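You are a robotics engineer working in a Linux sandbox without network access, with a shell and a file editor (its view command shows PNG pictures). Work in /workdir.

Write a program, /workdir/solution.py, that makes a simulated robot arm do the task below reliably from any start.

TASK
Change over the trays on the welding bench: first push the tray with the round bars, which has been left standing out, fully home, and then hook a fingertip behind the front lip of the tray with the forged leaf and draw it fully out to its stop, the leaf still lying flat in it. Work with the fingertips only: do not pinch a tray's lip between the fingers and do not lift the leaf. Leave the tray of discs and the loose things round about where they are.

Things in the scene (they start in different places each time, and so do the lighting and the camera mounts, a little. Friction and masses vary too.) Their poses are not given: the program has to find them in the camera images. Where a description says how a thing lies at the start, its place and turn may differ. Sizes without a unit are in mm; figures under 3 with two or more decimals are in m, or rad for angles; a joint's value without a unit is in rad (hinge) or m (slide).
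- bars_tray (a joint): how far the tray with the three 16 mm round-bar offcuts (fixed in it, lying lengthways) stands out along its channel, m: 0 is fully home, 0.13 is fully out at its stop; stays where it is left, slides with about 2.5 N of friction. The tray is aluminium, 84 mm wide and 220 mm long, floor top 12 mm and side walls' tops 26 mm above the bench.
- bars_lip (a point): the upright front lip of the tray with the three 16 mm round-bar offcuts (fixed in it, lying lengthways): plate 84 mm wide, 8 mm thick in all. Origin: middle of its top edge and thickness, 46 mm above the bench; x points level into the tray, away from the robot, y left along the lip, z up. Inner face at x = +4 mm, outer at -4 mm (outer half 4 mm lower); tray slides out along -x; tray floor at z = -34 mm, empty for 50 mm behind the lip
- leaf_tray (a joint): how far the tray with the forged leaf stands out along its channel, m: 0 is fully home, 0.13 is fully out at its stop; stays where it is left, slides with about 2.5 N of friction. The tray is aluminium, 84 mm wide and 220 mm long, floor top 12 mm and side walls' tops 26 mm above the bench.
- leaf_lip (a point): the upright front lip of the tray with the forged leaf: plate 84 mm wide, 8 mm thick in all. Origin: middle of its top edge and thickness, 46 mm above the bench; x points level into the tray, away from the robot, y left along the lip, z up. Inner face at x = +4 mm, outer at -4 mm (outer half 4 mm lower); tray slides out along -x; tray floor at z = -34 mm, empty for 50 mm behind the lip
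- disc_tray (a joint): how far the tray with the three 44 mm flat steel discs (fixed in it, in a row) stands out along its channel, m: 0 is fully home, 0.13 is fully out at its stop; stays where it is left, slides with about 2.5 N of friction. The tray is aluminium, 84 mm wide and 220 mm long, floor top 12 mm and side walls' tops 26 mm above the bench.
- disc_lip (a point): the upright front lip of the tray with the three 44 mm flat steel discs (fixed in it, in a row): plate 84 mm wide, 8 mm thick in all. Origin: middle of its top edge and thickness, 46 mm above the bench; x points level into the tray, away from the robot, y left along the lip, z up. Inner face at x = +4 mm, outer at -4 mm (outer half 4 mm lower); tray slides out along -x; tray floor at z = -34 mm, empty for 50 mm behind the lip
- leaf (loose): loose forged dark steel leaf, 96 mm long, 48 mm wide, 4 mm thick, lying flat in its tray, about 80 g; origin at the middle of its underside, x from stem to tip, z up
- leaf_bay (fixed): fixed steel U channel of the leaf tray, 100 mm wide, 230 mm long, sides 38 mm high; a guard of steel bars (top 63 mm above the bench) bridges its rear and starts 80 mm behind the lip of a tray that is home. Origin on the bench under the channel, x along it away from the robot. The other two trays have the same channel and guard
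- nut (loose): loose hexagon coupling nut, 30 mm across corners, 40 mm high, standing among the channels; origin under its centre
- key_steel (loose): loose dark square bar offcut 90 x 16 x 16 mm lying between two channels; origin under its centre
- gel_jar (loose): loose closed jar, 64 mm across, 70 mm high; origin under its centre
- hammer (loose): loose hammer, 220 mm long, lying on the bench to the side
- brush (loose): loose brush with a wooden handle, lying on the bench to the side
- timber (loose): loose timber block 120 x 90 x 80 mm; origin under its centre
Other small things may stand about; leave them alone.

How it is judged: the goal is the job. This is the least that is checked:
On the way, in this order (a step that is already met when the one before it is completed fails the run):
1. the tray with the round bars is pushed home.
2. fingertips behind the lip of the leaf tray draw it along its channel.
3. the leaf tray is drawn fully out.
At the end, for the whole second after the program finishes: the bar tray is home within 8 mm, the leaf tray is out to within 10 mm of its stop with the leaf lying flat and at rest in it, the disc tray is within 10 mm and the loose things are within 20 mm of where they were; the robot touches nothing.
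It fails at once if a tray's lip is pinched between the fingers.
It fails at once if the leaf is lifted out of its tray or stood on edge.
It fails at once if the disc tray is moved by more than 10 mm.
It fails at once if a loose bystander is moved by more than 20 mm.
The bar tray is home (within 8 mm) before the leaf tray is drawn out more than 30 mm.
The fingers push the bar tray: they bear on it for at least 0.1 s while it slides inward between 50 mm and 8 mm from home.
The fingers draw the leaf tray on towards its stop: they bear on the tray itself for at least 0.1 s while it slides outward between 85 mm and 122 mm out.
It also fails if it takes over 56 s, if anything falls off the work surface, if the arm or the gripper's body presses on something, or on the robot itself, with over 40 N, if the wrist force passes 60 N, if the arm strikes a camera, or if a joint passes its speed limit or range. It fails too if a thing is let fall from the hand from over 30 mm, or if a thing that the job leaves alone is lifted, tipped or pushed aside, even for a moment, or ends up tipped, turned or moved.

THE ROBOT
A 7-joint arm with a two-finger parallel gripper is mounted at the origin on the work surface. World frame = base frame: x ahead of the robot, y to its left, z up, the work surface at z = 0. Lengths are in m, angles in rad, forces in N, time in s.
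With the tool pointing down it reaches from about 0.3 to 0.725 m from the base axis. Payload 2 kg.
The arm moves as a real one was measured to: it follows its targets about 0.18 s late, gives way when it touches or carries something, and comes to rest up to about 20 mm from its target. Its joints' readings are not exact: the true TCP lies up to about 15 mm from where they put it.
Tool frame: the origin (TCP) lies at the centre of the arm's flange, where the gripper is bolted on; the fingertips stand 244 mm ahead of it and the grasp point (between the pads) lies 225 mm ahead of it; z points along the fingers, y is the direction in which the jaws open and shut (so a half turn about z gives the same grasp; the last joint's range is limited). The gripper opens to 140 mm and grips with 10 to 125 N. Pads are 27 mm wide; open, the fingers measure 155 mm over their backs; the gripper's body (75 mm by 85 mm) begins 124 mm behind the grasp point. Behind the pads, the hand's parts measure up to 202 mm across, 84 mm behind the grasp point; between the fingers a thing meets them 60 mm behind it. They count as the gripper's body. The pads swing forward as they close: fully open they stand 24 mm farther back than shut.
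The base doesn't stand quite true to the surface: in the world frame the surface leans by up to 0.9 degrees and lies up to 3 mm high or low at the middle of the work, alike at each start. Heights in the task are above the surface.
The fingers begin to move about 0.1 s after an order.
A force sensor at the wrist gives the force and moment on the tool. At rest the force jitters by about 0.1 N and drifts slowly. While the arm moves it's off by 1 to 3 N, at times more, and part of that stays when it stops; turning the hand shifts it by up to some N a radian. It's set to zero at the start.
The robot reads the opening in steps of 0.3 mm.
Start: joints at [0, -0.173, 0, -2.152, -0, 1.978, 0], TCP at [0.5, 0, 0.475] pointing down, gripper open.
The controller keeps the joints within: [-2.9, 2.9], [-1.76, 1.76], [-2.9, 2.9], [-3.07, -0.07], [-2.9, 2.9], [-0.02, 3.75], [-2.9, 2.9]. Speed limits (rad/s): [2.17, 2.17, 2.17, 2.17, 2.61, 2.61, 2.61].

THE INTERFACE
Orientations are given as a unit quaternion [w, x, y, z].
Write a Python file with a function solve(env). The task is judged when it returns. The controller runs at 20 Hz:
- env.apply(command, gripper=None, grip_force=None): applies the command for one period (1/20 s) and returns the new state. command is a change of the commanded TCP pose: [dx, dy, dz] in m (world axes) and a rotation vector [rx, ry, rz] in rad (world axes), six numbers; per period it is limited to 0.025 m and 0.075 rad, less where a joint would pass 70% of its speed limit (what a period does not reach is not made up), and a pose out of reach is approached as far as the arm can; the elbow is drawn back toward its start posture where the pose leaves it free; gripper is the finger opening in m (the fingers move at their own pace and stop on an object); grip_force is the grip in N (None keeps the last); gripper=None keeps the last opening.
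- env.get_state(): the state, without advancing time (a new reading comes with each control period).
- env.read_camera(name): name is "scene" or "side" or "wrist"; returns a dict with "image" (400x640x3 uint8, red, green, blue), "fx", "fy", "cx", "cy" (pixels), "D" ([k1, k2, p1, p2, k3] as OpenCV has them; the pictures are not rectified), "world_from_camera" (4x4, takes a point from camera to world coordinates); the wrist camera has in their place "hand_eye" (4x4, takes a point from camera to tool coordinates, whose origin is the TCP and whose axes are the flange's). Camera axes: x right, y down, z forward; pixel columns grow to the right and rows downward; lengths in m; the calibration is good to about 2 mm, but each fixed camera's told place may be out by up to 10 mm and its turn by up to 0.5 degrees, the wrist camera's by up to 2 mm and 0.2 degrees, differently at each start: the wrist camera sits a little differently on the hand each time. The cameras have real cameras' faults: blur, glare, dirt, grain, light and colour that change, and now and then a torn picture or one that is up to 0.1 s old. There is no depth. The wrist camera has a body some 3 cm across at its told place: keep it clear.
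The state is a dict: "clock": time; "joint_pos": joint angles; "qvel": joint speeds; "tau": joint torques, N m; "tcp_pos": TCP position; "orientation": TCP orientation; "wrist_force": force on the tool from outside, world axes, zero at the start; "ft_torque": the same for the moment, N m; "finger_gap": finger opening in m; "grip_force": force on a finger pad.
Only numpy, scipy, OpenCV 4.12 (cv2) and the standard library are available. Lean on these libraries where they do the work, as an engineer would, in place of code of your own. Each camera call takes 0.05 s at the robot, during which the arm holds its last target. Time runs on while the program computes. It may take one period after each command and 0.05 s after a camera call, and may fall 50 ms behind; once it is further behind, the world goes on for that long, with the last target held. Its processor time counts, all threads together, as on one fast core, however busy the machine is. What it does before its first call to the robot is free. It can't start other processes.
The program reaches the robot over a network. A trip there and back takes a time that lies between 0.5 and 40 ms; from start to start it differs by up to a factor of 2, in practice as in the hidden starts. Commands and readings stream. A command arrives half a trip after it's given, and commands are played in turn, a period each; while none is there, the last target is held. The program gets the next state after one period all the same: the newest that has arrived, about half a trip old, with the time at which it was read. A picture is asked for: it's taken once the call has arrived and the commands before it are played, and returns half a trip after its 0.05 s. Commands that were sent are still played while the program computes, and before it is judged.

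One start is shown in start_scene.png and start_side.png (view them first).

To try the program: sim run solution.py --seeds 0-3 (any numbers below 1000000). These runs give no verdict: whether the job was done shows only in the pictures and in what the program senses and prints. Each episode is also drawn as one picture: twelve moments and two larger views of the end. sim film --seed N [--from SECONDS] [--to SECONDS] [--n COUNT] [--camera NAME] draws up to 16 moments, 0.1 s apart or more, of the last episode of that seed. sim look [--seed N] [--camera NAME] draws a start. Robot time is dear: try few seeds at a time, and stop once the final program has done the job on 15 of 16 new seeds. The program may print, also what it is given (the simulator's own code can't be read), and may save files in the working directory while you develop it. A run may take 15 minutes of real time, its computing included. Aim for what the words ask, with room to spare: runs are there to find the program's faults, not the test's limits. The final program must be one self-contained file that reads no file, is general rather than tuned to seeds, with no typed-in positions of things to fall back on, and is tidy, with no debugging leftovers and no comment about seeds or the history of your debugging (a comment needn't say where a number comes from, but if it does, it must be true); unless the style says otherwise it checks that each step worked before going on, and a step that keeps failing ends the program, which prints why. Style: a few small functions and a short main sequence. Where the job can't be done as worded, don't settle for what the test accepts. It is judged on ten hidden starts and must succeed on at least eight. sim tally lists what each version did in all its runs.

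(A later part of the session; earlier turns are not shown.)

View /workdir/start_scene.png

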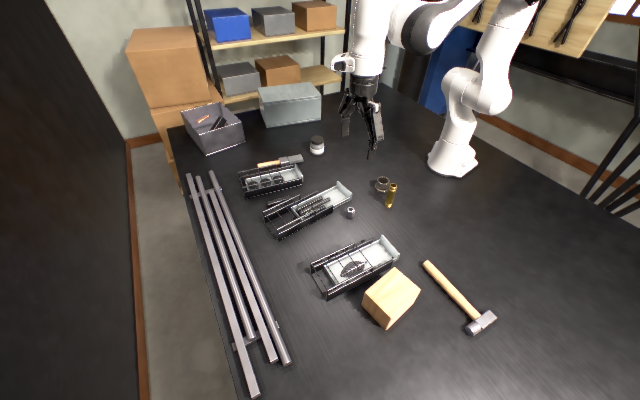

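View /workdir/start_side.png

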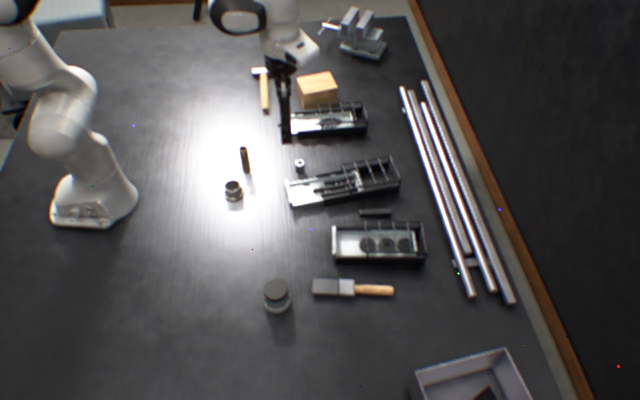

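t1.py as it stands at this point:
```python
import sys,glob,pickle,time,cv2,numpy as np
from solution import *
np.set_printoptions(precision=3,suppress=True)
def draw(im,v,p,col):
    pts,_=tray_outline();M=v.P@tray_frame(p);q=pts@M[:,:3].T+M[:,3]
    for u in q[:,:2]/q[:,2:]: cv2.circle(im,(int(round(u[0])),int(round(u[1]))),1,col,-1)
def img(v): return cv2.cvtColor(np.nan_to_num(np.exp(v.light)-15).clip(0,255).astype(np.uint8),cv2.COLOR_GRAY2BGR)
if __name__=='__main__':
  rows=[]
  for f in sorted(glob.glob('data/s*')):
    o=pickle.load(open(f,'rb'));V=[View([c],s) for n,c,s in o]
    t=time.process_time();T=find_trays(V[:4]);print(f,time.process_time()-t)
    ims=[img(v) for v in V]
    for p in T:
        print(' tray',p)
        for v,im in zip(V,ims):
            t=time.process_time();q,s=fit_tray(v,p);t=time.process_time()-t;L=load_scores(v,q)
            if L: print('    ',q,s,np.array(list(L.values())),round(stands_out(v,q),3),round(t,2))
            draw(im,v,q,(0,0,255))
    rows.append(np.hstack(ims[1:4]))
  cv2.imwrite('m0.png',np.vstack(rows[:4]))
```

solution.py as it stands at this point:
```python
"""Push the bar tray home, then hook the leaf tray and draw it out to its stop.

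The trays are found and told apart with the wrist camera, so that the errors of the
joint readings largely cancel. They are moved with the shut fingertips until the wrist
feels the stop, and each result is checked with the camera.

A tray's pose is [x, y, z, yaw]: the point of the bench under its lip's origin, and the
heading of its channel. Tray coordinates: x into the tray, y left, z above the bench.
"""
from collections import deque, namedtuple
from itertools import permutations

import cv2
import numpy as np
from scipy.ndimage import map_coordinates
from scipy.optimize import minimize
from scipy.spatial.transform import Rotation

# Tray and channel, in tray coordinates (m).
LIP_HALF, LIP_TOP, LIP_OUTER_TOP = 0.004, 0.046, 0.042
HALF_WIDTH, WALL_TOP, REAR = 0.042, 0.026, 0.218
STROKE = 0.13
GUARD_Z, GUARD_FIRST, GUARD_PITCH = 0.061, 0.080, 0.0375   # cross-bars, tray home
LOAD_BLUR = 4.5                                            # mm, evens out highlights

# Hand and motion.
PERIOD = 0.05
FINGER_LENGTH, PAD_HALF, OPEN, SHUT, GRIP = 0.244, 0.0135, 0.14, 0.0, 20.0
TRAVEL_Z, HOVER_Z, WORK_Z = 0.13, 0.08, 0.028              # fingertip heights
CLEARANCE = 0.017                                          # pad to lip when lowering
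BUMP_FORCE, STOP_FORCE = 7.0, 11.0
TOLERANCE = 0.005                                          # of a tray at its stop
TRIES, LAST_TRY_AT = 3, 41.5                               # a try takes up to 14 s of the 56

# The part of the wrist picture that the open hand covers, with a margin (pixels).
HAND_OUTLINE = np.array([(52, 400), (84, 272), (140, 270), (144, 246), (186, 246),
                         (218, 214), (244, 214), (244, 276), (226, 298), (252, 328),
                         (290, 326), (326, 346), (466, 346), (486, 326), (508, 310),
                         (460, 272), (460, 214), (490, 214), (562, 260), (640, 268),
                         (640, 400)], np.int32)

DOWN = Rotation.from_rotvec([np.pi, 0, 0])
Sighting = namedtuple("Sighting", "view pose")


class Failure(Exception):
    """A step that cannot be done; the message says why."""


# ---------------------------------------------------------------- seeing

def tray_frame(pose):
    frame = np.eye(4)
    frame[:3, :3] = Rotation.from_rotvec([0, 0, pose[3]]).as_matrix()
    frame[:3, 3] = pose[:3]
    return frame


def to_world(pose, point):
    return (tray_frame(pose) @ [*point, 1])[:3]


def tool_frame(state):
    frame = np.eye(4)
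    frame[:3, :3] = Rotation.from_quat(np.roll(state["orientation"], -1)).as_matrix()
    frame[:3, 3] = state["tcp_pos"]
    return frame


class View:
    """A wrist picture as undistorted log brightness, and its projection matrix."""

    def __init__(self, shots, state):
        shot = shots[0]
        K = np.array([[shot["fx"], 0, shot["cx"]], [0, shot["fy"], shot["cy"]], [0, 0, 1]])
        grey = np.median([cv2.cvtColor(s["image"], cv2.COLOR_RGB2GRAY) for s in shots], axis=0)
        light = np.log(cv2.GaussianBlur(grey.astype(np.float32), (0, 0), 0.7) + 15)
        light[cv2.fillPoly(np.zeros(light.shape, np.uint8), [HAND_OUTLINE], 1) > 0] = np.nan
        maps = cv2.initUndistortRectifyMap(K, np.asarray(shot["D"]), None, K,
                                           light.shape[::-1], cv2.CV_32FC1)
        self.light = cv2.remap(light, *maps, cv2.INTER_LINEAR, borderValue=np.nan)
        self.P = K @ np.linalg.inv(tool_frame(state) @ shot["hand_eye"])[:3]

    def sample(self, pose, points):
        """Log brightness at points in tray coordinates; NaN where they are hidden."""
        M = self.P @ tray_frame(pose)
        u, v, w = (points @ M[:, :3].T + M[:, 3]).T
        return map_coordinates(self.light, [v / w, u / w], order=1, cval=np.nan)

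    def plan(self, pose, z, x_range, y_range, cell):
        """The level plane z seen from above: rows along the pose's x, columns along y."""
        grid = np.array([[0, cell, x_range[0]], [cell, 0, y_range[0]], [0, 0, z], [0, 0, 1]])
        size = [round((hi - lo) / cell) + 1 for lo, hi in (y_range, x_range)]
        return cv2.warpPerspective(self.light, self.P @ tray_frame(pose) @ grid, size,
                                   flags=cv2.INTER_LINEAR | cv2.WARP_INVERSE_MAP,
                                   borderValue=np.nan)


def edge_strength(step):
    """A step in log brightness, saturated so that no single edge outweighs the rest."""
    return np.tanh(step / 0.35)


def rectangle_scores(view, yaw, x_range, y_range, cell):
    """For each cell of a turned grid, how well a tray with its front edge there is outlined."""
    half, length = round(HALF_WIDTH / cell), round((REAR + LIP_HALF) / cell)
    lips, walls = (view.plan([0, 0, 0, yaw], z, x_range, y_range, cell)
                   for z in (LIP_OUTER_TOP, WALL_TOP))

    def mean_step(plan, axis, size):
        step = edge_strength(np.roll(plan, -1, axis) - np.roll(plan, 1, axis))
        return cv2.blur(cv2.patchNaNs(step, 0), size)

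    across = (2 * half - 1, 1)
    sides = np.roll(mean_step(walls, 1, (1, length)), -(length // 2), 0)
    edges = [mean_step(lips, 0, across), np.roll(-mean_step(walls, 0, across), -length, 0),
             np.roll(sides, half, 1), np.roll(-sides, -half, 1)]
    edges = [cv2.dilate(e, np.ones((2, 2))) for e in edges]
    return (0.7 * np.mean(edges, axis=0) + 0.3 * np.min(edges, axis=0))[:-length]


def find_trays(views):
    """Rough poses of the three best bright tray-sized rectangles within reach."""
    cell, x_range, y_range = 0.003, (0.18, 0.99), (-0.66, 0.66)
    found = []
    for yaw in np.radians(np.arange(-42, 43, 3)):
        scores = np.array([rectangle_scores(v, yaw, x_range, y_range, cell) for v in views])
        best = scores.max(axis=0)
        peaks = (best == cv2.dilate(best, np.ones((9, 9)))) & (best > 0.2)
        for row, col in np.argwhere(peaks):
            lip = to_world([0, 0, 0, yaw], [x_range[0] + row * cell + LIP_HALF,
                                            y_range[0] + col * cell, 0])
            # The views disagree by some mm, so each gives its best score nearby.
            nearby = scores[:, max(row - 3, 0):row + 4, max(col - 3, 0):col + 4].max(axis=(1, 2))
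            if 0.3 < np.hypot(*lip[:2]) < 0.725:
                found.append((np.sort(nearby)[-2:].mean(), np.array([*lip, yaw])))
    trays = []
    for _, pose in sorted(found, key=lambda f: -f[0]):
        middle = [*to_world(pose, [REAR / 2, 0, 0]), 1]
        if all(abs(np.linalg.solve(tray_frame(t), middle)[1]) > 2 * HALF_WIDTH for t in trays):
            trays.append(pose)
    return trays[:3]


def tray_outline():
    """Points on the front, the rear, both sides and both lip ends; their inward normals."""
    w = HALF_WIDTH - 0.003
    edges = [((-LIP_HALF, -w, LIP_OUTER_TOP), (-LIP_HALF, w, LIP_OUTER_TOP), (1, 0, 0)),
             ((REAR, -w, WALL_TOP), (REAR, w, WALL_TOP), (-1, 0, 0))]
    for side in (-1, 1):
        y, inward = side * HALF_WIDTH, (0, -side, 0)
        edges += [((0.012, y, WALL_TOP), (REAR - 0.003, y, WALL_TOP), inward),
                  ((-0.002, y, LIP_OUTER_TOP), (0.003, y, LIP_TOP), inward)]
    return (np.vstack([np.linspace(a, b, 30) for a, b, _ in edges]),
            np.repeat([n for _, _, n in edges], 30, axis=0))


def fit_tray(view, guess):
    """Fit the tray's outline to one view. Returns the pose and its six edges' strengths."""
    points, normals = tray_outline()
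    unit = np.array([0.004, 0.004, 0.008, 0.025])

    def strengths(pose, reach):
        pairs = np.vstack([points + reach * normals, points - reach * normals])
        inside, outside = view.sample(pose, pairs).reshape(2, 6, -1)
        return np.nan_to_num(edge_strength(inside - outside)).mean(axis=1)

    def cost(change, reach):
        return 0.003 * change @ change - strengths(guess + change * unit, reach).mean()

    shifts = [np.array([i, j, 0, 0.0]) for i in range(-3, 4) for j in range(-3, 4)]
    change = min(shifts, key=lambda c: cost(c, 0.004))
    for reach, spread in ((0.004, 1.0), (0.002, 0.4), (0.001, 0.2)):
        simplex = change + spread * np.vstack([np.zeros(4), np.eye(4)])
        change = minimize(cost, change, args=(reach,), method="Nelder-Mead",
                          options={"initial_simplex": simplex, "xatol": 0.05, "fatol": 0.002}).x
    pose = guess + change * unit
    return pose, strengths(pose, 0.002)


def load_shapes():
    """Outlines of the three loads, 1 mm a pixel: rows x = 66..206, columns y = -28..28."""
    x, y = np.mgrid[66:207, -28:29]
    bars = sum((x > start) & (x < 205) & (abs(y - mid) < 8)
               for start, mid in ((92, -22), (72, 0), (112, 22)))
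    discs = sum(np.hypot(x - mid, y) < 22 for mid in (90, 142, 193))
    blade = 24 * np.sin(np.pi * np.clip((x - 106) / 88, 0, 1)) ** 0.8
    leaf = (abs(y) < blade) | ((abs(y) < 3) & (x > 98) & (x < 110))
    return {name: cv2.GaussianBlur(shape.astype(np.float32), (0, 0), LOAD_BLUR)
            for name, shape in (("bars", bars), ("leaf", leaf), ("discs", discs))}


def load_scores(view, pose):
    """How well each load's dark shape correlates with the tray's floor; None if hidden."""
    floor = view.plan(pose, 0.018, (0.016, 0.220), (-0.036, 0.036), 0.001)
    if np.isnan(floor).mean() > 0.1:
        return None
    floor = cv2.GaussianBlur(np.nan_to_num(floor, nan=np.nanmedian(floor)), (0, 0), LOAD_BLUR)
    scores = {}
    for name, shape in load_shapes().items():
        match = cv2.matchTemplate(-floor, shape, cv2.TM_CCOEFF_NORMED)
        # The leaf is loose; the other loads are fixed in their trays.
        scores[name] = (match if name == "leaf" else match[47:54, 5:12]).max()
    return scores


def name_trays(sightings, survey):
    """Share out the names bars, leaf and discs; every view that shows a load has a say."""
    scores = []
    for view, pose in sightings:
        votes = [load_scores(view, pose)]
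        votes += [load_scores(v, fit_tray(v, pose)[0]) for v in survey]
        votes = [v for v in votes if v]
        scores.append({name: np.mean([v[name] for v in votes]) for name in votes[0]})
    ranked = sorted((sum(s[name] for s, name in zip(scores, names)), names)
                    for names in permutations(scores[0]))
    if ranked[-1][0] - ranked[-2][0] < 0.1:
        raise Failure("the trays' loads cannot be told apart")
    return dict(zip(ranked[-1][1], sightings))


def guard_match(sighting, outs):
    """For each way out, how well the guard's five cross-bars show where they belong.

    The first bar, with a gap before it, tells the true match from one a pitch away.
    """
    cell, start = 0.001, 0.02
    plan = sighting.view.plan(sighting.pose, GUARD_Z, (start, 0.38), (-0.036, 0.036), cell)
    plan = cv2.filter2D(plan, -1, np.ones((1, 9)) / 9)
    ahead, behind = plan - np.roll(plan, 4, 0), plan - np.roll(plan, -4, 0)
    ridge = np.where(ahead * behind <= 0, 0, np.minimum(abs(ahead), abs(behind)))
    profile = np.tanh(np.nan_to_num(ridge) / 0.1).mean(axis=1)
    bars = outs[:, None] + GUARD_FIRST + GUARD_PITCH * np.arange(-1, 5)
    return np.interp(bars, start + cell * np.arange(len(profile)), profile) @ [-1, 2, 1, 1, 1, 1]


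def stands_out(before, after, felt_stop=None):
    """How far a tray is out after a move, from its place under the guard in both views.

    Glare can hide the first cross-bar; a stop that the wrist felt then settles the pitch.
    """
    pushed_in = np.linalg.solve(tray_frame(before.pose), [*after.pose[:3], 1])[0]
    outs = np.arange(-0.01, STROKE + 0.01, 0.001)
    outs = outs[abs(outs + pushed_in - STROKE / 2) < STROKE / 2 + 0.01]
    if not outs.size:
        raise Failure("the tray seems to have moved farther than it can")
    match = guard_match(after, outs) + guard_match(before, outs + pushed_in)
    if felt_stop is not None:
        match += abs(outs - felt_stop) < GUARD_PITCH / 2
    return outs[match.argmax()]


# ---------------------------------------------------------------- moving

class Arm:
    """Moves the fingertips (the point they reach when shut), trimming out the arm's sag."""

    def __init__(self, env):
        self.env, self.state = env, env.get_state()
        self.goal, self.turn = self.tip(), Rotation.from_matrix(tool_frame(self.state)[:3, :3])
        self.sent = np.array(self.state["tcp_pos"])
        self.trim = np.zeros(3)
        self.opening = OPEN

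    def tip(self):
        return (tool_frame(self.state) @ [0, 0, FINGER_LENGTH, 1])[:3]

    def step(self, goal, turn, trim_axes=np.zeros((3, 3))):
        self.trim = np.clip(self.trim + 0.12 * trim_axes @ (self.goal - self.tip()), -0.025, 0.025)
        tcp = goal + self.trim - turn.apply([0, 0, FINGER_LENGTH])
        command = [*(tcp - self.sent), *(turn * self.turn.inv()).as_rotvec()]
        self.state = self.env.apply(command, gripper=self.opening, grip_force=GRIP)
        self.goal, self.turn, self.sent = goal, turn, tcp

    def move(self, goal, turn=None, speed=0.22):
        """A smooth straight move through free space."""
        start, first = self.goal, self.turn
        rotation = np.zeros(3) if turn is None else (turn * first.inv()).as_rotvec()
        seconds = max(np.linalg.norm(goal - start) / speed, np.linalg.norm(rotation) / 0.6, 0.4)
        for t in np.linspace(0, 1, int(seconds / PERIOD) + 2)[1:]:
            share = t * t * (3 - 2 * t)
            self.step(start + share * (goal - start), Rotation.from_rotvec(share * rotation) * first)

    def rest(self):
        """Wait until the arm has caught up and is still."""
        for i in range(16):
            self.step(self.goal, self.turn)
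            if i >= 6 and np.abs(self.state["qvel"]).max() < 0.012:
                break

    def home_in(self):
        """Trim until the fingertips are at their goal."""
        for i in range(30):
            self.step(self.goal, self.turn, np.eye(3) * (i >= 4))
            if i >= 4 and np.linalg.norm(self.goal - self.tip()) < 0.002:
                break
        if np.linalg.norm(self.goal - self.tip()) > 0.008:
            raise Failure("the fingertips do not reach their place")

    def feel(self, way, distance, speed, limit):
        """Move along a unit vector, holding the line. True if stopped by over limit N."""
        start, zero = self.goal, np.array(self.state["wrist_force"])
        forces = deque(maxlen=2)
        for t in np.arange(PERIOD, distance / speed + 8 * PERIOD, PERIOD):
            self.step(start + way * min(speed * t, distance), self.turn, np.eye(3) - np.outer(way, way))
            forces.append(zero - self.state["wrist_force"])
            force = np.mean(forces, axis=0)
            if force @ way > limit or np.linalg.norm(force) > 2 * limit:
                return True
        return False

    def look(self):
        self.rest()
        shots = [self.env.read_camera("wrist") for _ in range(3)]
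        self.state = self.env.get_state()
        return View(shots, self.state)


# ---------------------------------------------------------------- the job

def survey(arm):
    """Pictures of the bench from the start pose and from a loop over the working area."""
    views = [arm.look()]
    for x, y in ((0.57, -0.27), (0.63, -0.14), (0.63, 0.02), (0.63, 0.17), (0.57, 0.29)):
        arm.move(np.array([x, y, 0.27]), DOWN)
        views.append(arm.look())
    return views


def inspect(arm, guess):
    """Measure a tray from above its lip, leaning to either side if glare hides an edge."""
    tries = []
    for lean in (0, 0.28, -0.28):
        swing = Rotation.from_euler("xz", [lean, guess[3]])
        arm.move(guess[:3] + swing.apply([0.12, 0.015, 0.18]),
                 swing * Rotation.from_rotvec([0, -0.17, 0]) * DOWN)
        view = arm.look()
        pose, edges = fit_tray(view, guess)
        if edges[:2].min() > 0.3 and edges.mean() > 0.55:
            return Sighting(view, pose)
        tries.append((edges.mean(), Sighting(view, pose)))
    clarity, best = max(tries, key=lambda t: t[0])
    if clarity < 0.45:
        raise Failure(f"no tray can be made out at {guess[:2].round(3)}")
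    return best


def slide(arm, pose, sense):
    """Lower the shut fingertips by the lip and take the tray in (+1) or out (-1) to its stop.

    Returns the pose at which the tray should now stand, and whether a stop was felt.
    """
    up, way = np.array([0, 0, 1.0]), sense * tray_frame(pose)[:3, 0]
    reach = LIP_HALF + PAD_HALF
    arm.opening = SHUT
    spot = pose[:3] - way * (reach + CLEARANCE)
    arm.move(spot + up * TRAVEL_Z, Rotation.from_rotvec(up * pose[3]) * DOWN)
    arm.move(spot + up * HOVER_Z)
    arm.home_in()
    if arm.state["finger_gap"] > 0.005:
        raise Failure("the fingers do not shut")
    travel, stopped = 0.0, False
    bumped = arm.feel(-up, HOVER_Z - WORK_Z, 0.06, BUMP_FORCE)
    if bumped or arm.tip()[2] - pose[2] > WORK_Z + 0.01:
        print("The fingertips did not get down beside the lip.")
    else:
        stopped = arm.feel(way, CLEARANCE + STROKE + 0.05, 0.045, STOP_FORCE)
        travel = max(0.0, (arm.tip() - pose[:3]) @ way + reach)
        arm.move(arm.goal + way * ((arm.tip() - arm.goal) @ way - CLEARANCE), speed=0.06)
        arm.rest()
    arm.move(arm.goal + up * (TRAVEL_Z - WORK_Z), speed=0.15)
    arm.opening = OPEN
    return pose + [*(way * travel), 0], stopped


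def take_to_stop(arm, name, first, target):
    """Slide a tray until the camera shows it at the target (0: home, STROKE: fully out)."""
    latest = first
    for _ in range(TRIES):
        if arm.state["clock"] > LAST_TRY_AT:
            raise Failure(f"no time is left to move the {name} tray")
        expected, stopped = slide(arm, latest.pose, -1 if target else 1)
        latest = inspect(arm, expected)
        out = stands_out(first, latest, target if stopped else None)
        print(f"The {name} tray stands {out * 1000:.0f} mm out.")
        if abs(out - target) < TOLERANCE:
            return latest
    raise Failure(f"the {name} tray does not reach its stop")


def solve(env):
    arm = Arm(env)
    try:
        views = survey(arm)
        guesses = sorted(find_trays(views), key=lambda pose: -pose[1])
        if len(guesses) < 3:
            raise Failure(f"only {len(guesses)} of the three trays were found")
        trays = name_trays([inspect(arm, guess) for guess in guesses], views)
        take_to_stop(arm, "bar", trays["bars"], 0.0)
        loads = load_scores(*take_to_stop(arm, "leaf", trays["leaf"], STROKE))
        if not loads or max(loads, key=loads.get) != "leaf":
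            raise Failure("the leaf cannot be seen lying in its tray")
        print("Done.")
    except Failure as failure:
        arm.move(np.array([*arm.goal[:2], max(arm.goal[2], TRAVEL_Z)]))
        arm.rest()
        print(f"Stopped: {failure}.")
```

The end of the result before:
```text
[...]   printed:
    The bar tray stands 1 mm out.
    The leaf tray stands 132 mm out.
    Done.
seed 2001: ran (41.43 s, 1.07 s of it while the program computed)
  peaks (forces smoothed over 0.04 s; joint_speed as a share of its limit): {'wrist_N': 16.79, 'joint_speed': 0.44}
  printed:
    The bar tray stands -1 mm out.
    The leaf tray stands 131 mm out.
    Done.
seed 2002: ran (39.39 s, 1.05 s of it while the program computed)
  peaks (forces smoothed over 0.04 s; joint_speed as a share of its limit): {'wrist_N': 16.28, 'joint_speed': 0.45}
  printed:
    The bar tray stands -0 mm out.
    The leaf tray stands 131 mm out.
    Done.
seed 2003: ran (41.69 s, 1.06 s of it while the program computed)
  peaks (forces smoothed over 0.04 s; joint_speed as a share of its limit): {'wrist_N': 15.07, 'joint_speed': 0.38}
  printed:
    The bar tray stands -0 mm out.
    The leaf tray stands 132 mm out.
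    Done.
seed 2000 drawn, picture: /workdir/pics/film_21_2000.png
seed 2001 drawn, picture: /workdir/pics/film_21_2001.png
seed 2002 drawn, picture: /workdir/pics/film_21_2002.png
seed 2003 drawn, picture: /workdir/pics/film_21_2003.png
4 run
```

```bash
cd /workdir; cat > ends.py <<'E'
import sys,glob,cv2,numpy as np
rows=[]
for s in sys.argv[1:]:
    im=cv2.imread(glob.glob(f'pics/film_*_{s}.png')[-1])
    rows.append(np.hstack([cv2.resize(im[:225,:300],(600,450)),cv2.resize(im[450:675,900:],(600,450)),im[675:1125]])[:,:])
cv2.imwrite('m0.png',cv2.resize(np.vstack(rows),None,fx=.8,fy=.8,interpolation=cv2.INTER_AREA))
E
python3 ends.py 2000 2001 2002 2003
```

View /workdir/m0.png

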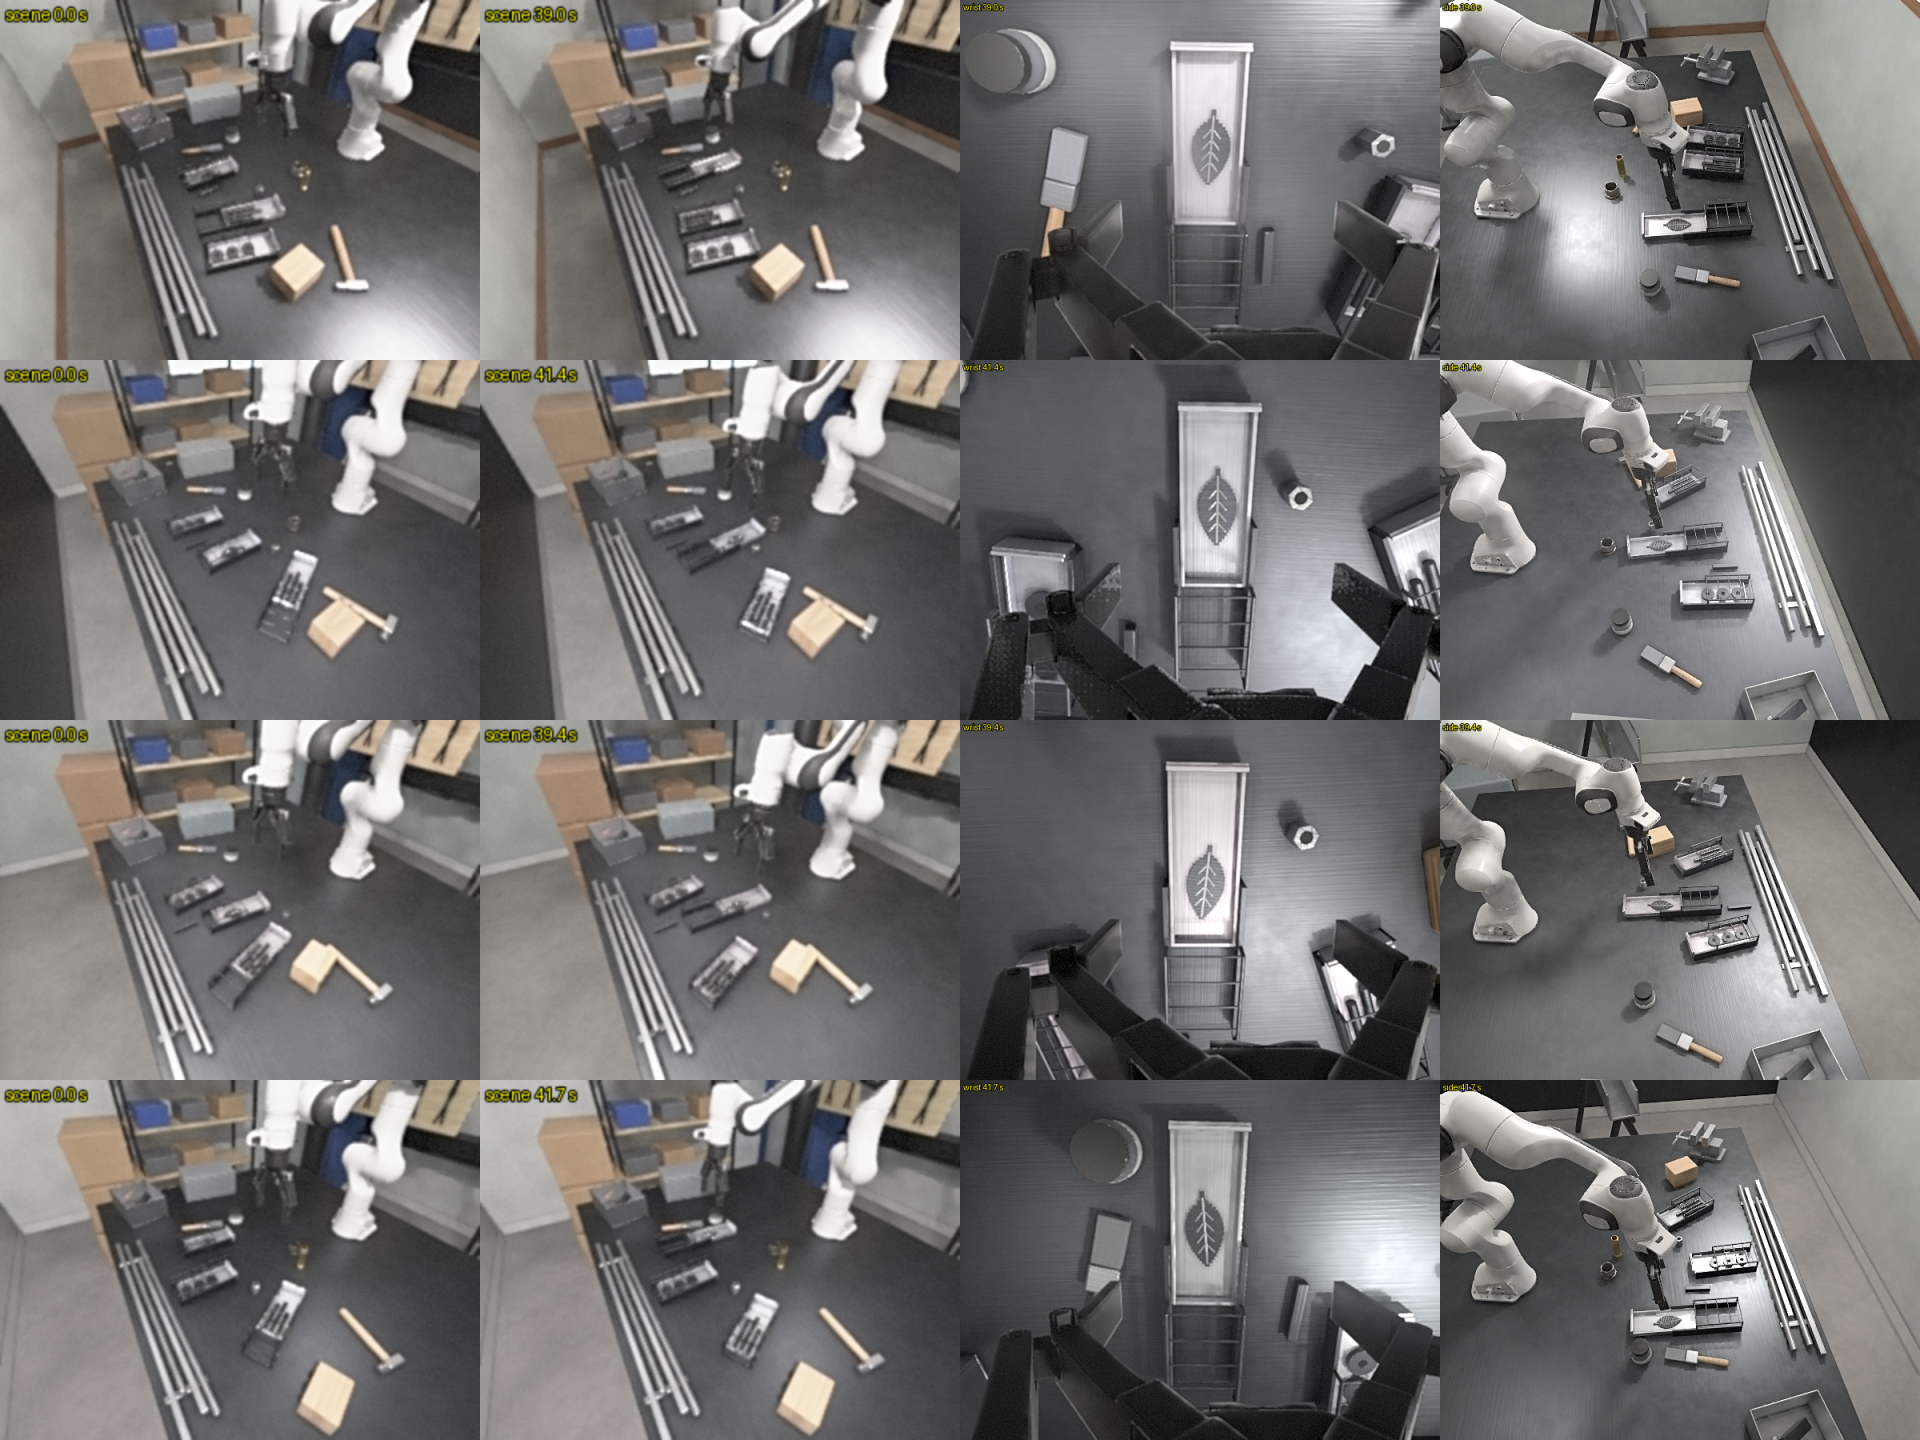

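```bash
cd /workdir; for s in $(seq 140 259); do p=$(sim look --seed $s --camera wrist | sed 's/picture: //'); mv $p looks/w$s.png; done
cat > t5.py <<'E'
from t1 import *
n,c,s=pickle.load(open('data/p0.pkl','rb'))[2]
ims=[]
for f in sorted(glob.glob('looks/w*')):
    im=cv2.imread(f);c=dict(c,image=im[...,::-1].copy());v=View([c],s)
    for p in find_trays([v]):
        q,e=fit_tray(v,p);L=load_scores(v,q)
        if e[0]>.6 and e.mean()>.5 and q[0]<.5 and L and L['bars']>.5:
            M=v.P@tray_frame(q)
            box=np.array([[-.048,-.014,.03],[-.048,.014,.03],[-.021,.014,.03],[-.021,-.014,.03]])@M[:,:3].T+M[:,3]
            uv=box[:,:2]/box[:,2:];g=img(v);cv2.polylines(g,[uv.round().astype(np.int32)],True,(0,0,255))
            m=uv.mean(0).astype(int);g=cv2.copyMakeBorder(g,70,70,70,70,0)[m[1]:m[1]+140,m[0]:m[0]+140].copy();cv2.putText(g,f[7:10],(0,12),0,.4,(0,255,0));ims.append(g)
print(len(ims))
while len(ims)%12: ims.append(ims[0]*0)
cv2.imwrite('m0.png',np.vstack([np.hstack(ims[i:i+12]) for i in range(0,len(ims),12)]))
E
python3 t5.py
```

View /workdir/m0.png

```text
50
```

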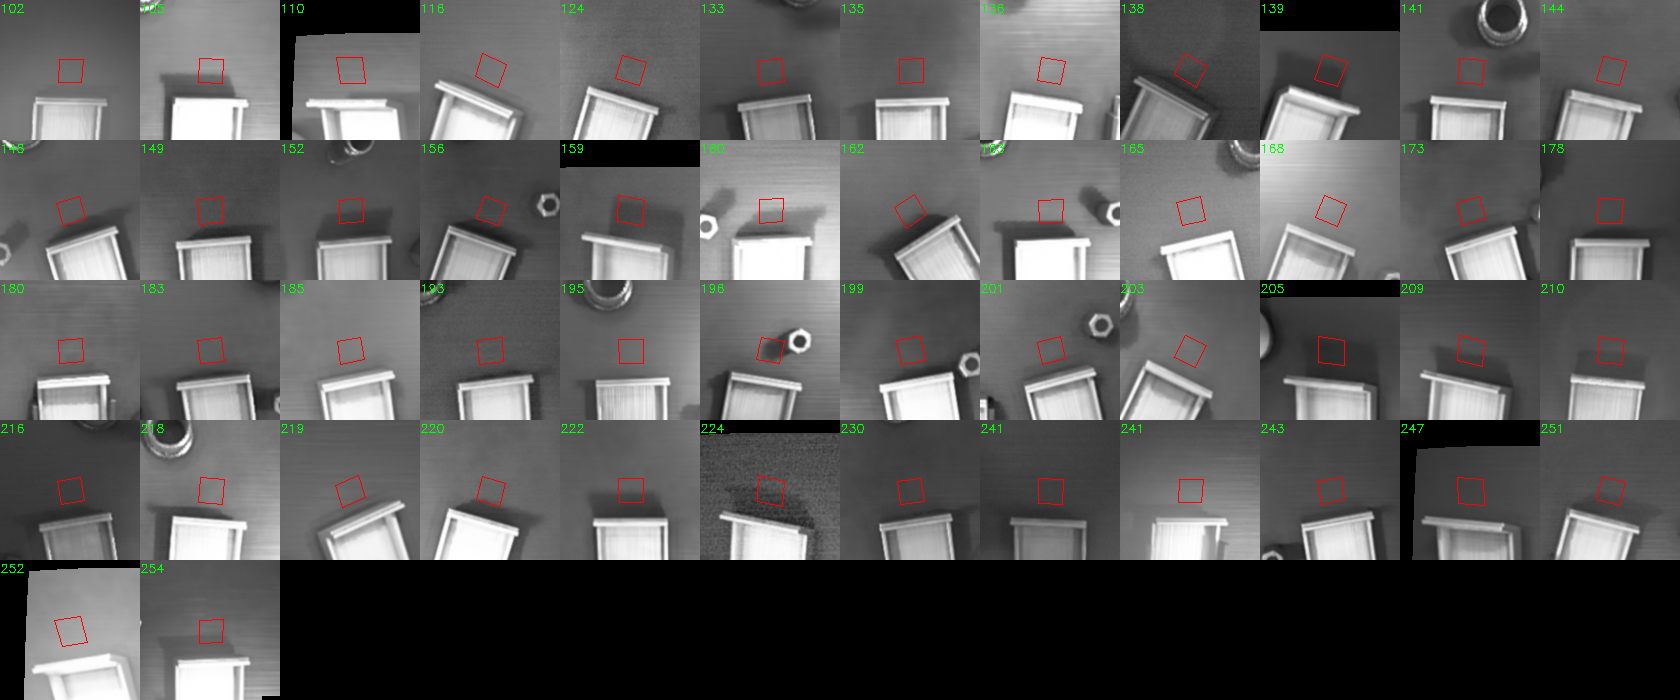

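```bash
cd /workdir; sed -i "s/e\[0\]>.6 and e.mean()>.5 and q\[0\]<.5 and L and L\['bars'\]>.5/e[0]>.6 and e.mean()>.5 and not(q[0]<.5 and L and L['bars']>.5) and (not L or L['bars']>.5) and q[0]<.58/" t5.py; python3 t5.py; cp m0.png m1.png; python3 -c "
import cv2;im=cv2.imread('looks/w196.png');cv2.imwrite('m2.png',cv2.resize(im,None,fx=2,fy=2))"
```

View /workdir/m1.png

View /workdir/m2.png

```text
181
```

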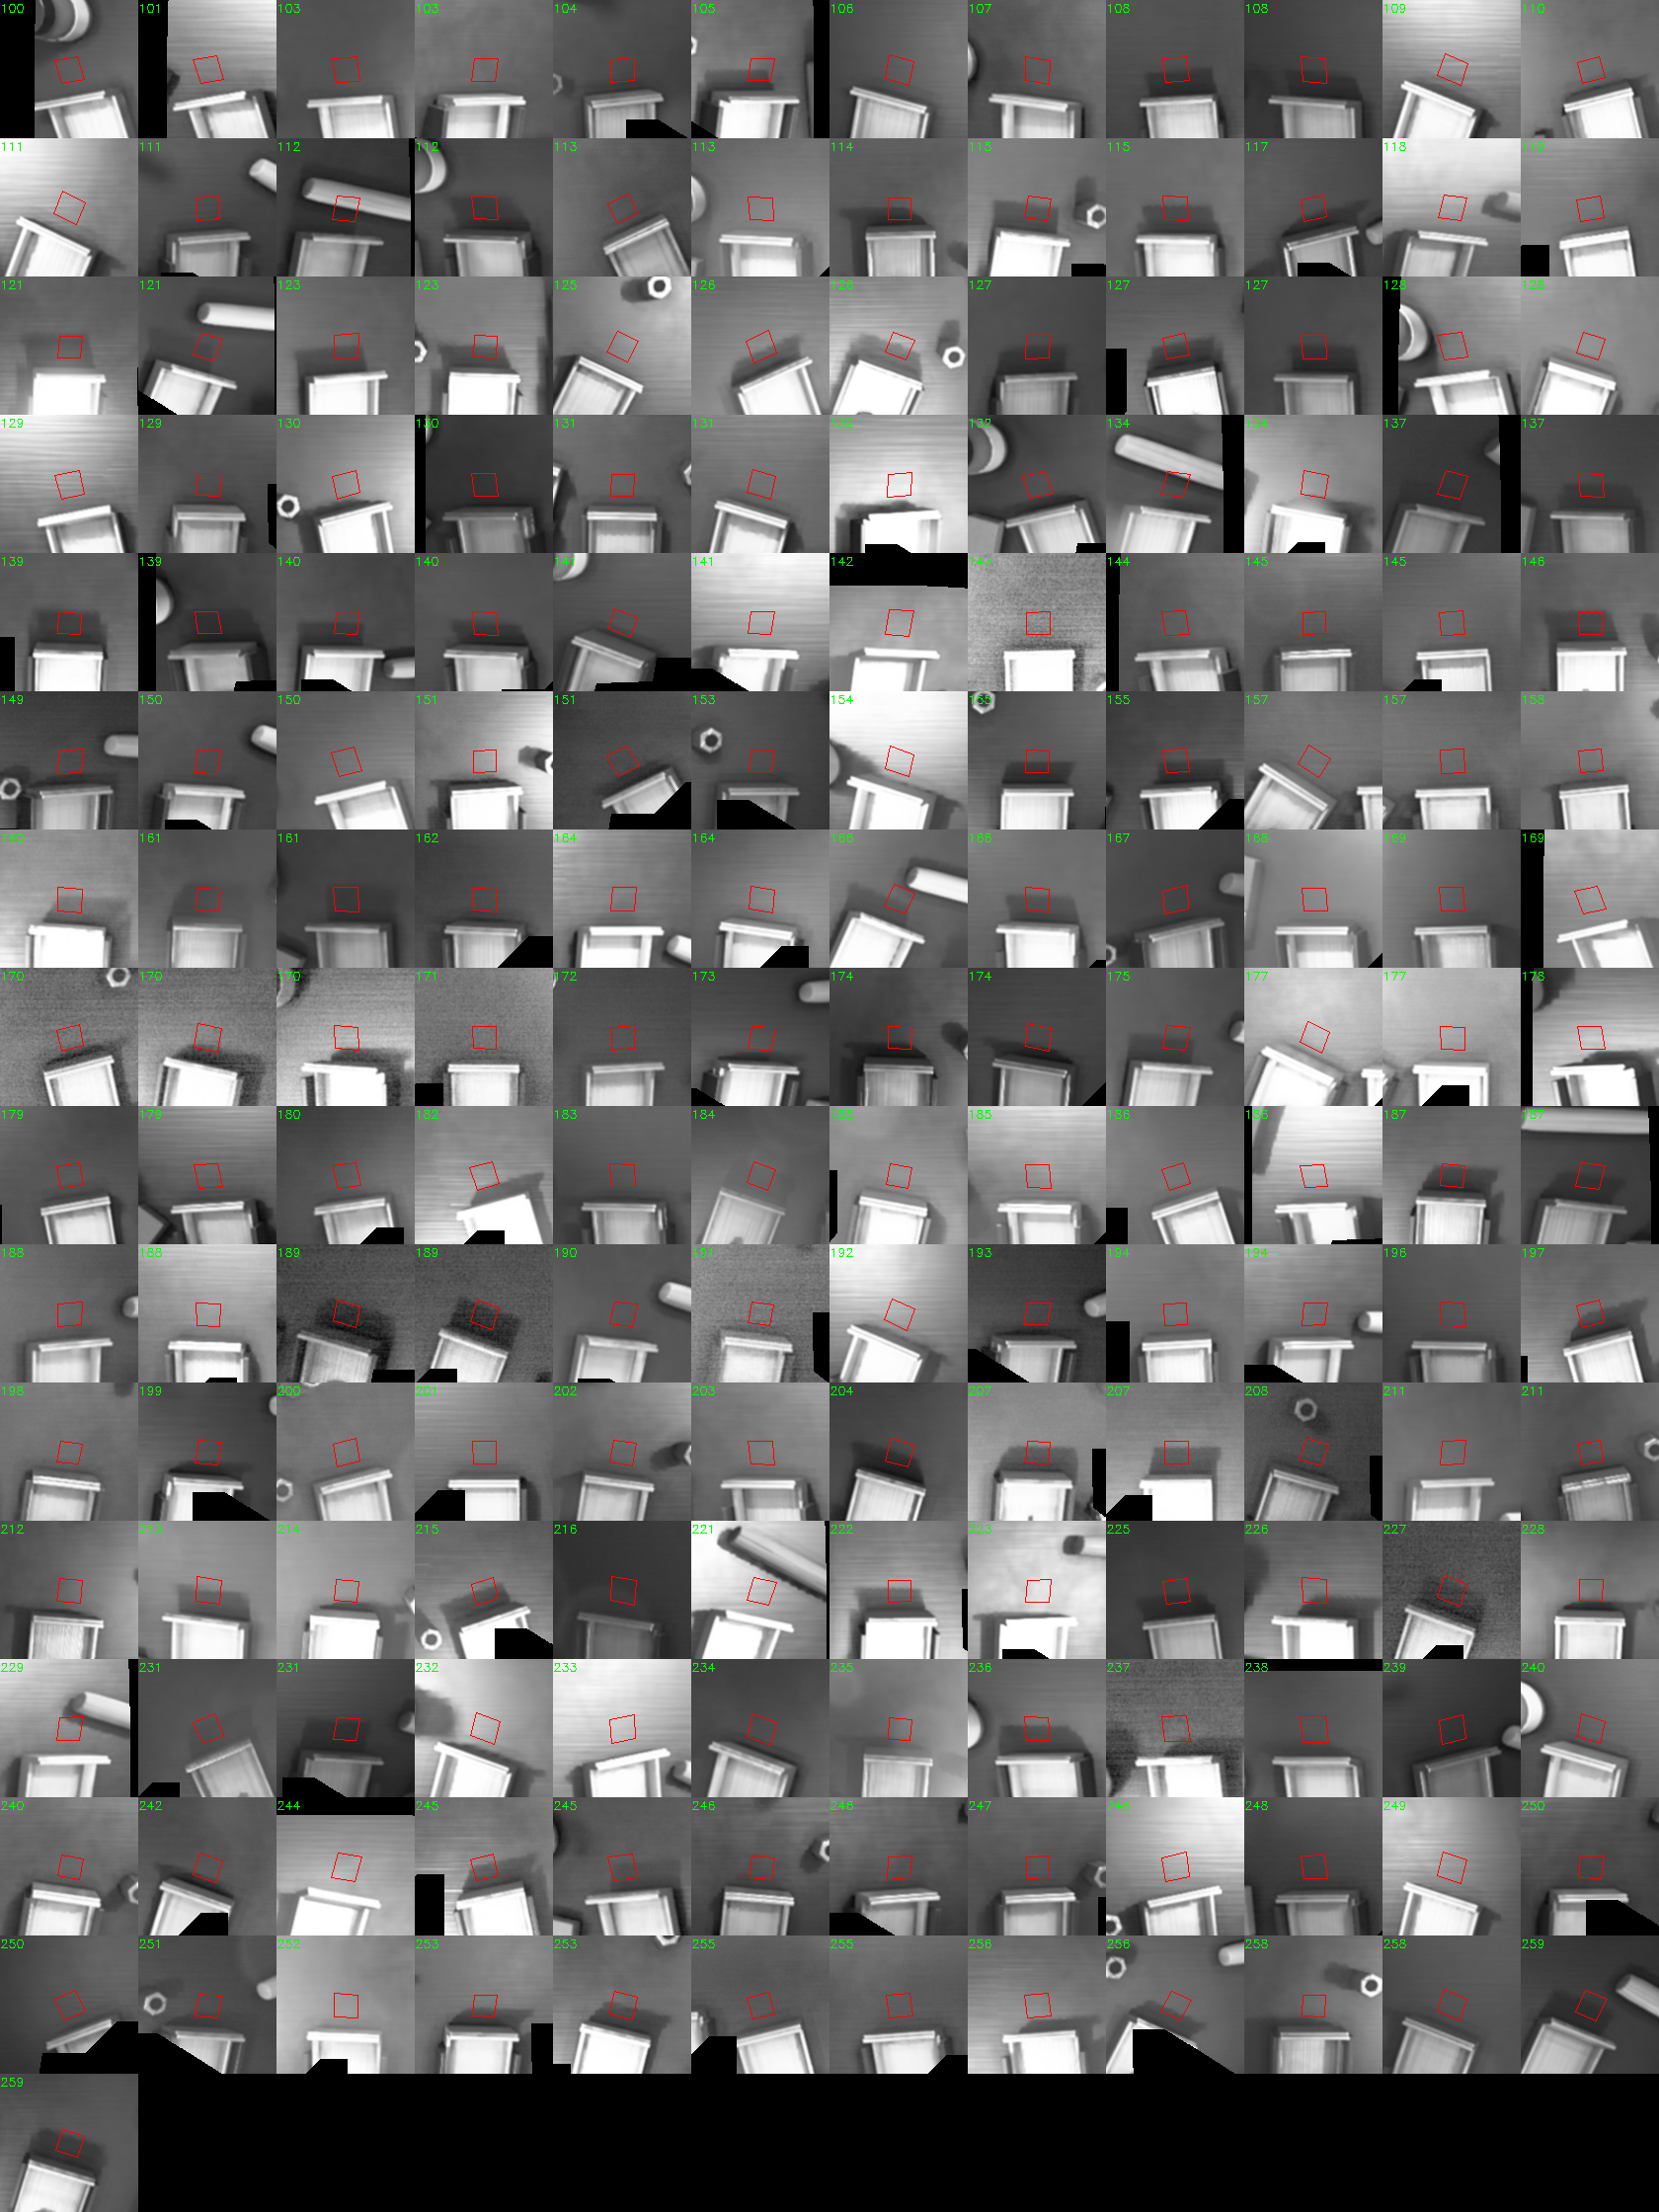

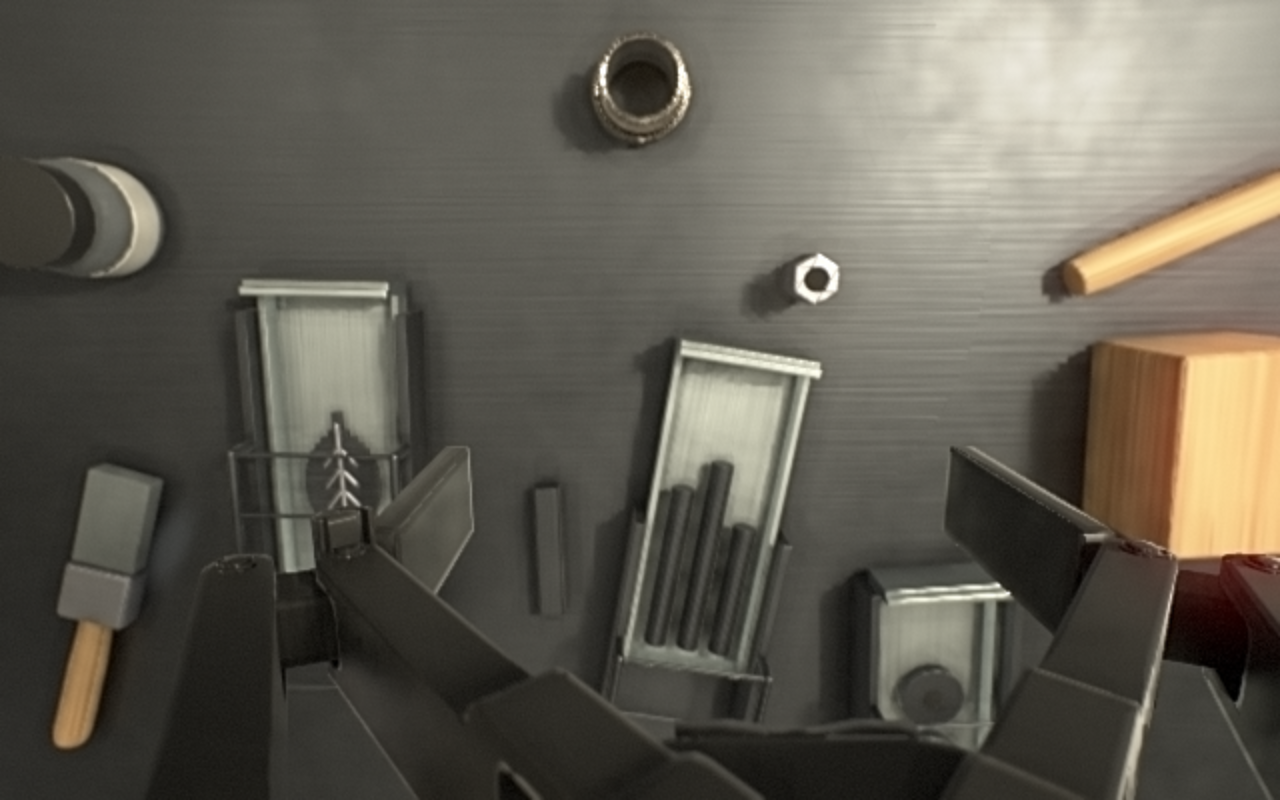

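```bash
cd /workdir; python3 - <<'E'
s=open('solution.py').read()
s=s.replace("0.13, 0.08, 0.028 ","0.13, 0.08, 0.030 ")
s=s.replace("CLEARANCE = 0.017                                          # pad to lip when lowering\n","""GAP_BEHIND = 0.017                                         # pad to lip, inside the tray
GAP_IN_FRONT = 0.009                                       # less: loose things may lie near
BACK_OFF = 0.017                                           # from the lip, before lifting
""")
s=s.replace("    reach = LIP_HALF + PAD_HALF\n","    reach, gap = LIP_HALF + PAD_HALF, GAP_IN_FRONT if sense > 0 else GAP_BEHIND\n")
s=s.replace("(reach + CLEARANCE)","(reach + gap)").replace("CLEARANCE + STROKE","gap + STROKE").replace("- CLEARANCE)","- BACK_OFF)")
s=s.replace("{out * 1000:.0f}","{round(out * 1000)}").replace("from a loop over the working area","from a sweep over the working area")
s=s.replace("            self.step(start + way * min(speed * t, distance), self.turn, np.eye(3) - np.outer(way, way))","            self.step(start + way * min(speed * t, distance), self.turn, across)").replace("        forces = deque(maxlen=2)\n","        forces, across = deque(maxlen=2), np.eye(3) - np.outer(way, way)\n")
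assert 'CLEARANCE' not in s
open('solution.py','w').write(s)
E
cat solution.py devtail.py > dev.py; sim run dev.py --seeds 196;  sim run dev.py --seeds 112
cat > t6.py <<'E'
import pickle,glob,numpy as np,sys
np.set_printoptions(precision=1,suppress=True,linewidth=200)
for f in sorted(glob.glob('runs/*'))[-2:]:
  T=np.array(pickle.load(open(f,'rb'))['trace']);i=np.argmax(T[:,3]<.07);print(f)
  for r in T[i:i+48:3]: print('%.2f'%r[0],(r[4:7]-T[i,1:4]*[1,1,0])*1e3,r[7:10])
E
python3 t6.py
```

```text
seed 196: ran (38.93 s, 1.27 s of it while the program computed)
  peaks (forces smoothed over 0.04 s; joint_speed as a share of its limit): {'wrist_N': 18.2, 'joint_speed': 0.56}
  printed:
      inspect t=11.4 1 [ 0.6486  0.1799 -0.0023  0.0468] d [ 0.002   0.0018 -0.0023 -0.0055] [0.95 0.96 0.9  0.98 0.63 0.96] {'bars': 0.16, 'leaf': 0.68, 'discs': 0.94}
      inspect t=13.2 1 [ 0.4948  0.0478 -0.0039 -0.1661] d [ 0.0034  0.0011 -0.0039 -0.009 ] [0.95 0.98 0.97 0.98 0.9  0.91] {'bars': 0.84, 'leaf': 0.6, 'discs': 0.15}
      inspect t=15.4 1 [ 0.449  -0.2033 -0.0049 -0.0289] d [ 0.0021  0.0003 -0.0049  0.0235] [0.95 0.99 0.85 0.98 0.59 0.94] {'bars': 0.3, 'leaf': 0.9, 'discs': 0.1}
      feel t=19.7 False moved 0.0450 err [-0.      0.      0.0037] F [-0.1 -0.2 -0.2]
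      feel t=23.3 True moved 0.1191 err [-0.0422  0.0073  0.0001] F [-11.8   0.    3.8]
      inspect t=26.9 1 [ 0.6054  0.0277 -0.0025 -0.1697] d [ 0.002  -0.002   0.0014 -0.0036] [0.96 0.98 0.9  0.99 0.67 0.97] {'bars': 0.85, 'leaf': 0.62, 'discs': 0.12}
    The bar tray stands 0 mm out.
      feel t=30.6 False moved 0.0480 err [-0.0003  0.0001  0.002 ] F [ 0.2 -0.2 -0.4]
      feel t=34.4 True moved 0.1340 err [0.039  0.0002 0.0005] F [13.1  1.3 -8.4]
      inspect t=37.5 1 [ 0.332  -0.1987 -0.0063 -0.025 ] d [ 0.0003  0.0012 -0.0014  0.0039] [0.96 0.99 0.97 0.99 0.83 0.95] {'bars': 0.34, 'leaf': 0.93, 'discs': 0.13}
    The leaf tray stands 132 mm out.
    Done.
    /workdir/runs/r010_831.pkl
seed 196 drawn, picture: /workdir/pics/film_22_196.png
1 run
seed 112: ran (41.96 s, 1.11 s of it while the program computed)
  peaks (forces smoothed over 0.04 s; joint_speed as a share of its limit): {'wrist_N': 15.19, 'joint_speed': 0.5}
  printed:
      inspect t=10.9 1 [ 0.4733  0.2815 -0.0037 -0.0652] d [-0.0018  0.006  -0.0037 -0.0128] [0.95 0.92 0.98 0.97 0.95 0.96] {'bars': 0.87, 'leaf': 0.68, 'discs': 0.11}
      inspect t=13.5 1 [ 0.5583 -0.0718 -0.003   0.1803] d [ 0.002   0.0011 -0.003   0.0232] [0.98 0.89 0.99 0.99 0.97 0.96] {'bars': -0.23, 'leaf': 0.82, 'discs': 0.76}
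      inspect t=15.6 1 [ 0.5216 -0.2865 -0.0025 -0.0392] d [-0.0079  0.0056 -0.0025  0.0132] [0.97 0.98 0.97 0.99 0.75 0.96] {'bars': 0.26, 'leaf': 0.91, 'discs': 0.08}
      feel t=21.9 False moved 0.0427 err [-0.0015 -0.0004  0.0066] F [ 0.2 -0.1 -0.3]
      feel t=24.5 True moved 0.0811 err [-0.0397  0.0016 -0.0005] F [-11.8  -0.3   3.4]
      inspect t=28.0 1 [ 0.5455  0.2764 -0.0008 -0.0665] d [ 0.0019 -0.0006  0.0029 -0.0013] [0.97 0.92 0.98 0.99 0.96 0.98] {'bars': 0.84, 'leaf': 0.69, 'discs': 0.05}
    The bar tray stands -1 mm out.
      feel t=33.8 False moved 0.0439 err [-0.0007  0.0001  0.0062] F [-0.   0.4 -0.1]
      feel t=37.4 True moved 0.1211 err [ 0.0402 -0.0004  0.0005] F [12.5  1.5 -5.3]
      inspect t=40.6 1 [ 0.4155 -0.281  -0.0042 -0.0384] d [-0.0014  0.0014 -0.0017  0.0008] [0.93 0.97 0.99 0.99 0.97 0.96] {'bars': 0.34, 'leaf': 0.94, 'discs': 0.16}
    The leaf tray stands 130 mm out.
    Done.
    /workdir/runs/r011_301.pkl
seed 112 drawn, picture: /workdir/pics/film_23_112.png
1 run
runs/r010_831.pkl
18.61 [ 0.   0.2 75.7] [ 0.3 -0.  -0.2]
18.76 [ 0.4  0.  74.6] [ 0.3 -0.1 -0.1]
18.91 [ 2.1  0.1 68.8] [ 0.6 -0.5  0.4]
19.06 [ 3.4  0.2 59.4] [ 0.6  0.  -0.7]
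19.21 [ 3.4  0.1 49.1] [ 0.1 -0.   0.5]
19.36 [ 2.4  0.1 39.7] [ 0.2  0.1 -1. ]
19.51 [ 0.9  0.  32. ] [ 0.3 -0.4 -1.3]
19.66 [-0.   0.  29.8] [-0.1 -0.2 -0.2]
19.81 [ 0.2  0.  29.8] [ 0.2 -0.3  0. ]
19.96 [ 1.3 -0.8 29.9] [-0.   0.1  0.3]
20.11 [ 3.7 -2.4 29.1] [-0.3  0.1 -1. ]
20.26 [ 8.3 -3.2 27.9] [-2.9  0.1  2. ]
20.41 [13.2 -3.7 26.8] [-3.4 -0.1  1.3]
20.56 [20.  -4.5 26. ] [-3.1 -0.2  1.8]
20.71 [27.5 -5.3 25.3] [-3.6 -0.5  0.9]
20.86 [34.4 -6.2 24.7] [-3.  -1.2  1.6]
runs/r011_301.pkl
20.82 [ 2.7  0.9 76. ] [ 0.2 -0.1 -0. ]
20.98 [ 2.2  0.5 75.4] [ 0.4 -0.1 -0.1]
21.12 [-0.2 -0.9 71.2] [0.1 0.4 0.4]
21.27 [-1.7 -1.3 62.7] [-0.3 -0.5  0.3]
21.43 [-2.3 -1.  52.7] [ 0.3 -0.   0.1]
21.57 [-2.  -0.3 43.2] [ 0.6 -0.8  0.2]
21.73 [-1.6 -0.  35.5] [ 0.3 -0.8 -0.7]
21.88 [-1.5 -0.4 32.9] [ 0.2 -0.1 -0.3]
22.02 [-1.  -0.7 32.9] [-0.1  0.3 -0.2]
22.18 [ 0.9 -2.  32.7] [-0.6 -0.   0.6]
22.32 [ 5.2 -3.6 31.2] [-0.2 -0.6  0.4]
22.48 [ 9.7 -3.3 29.4] [-3.1 -0.5  2.7]
22.62 [14.7 -2.7 27.6] [-2.9 -0.5  2.1]
22.77 [21.6 -2.1 26.1] [-2.  -1.4  1.7]
22.93 [28.9 -1.7 25. ] [-2.8 -1.2  2.8]
23.07 [35.7 -1.8 24.6] [-2.7 -1.2  2.2]
```

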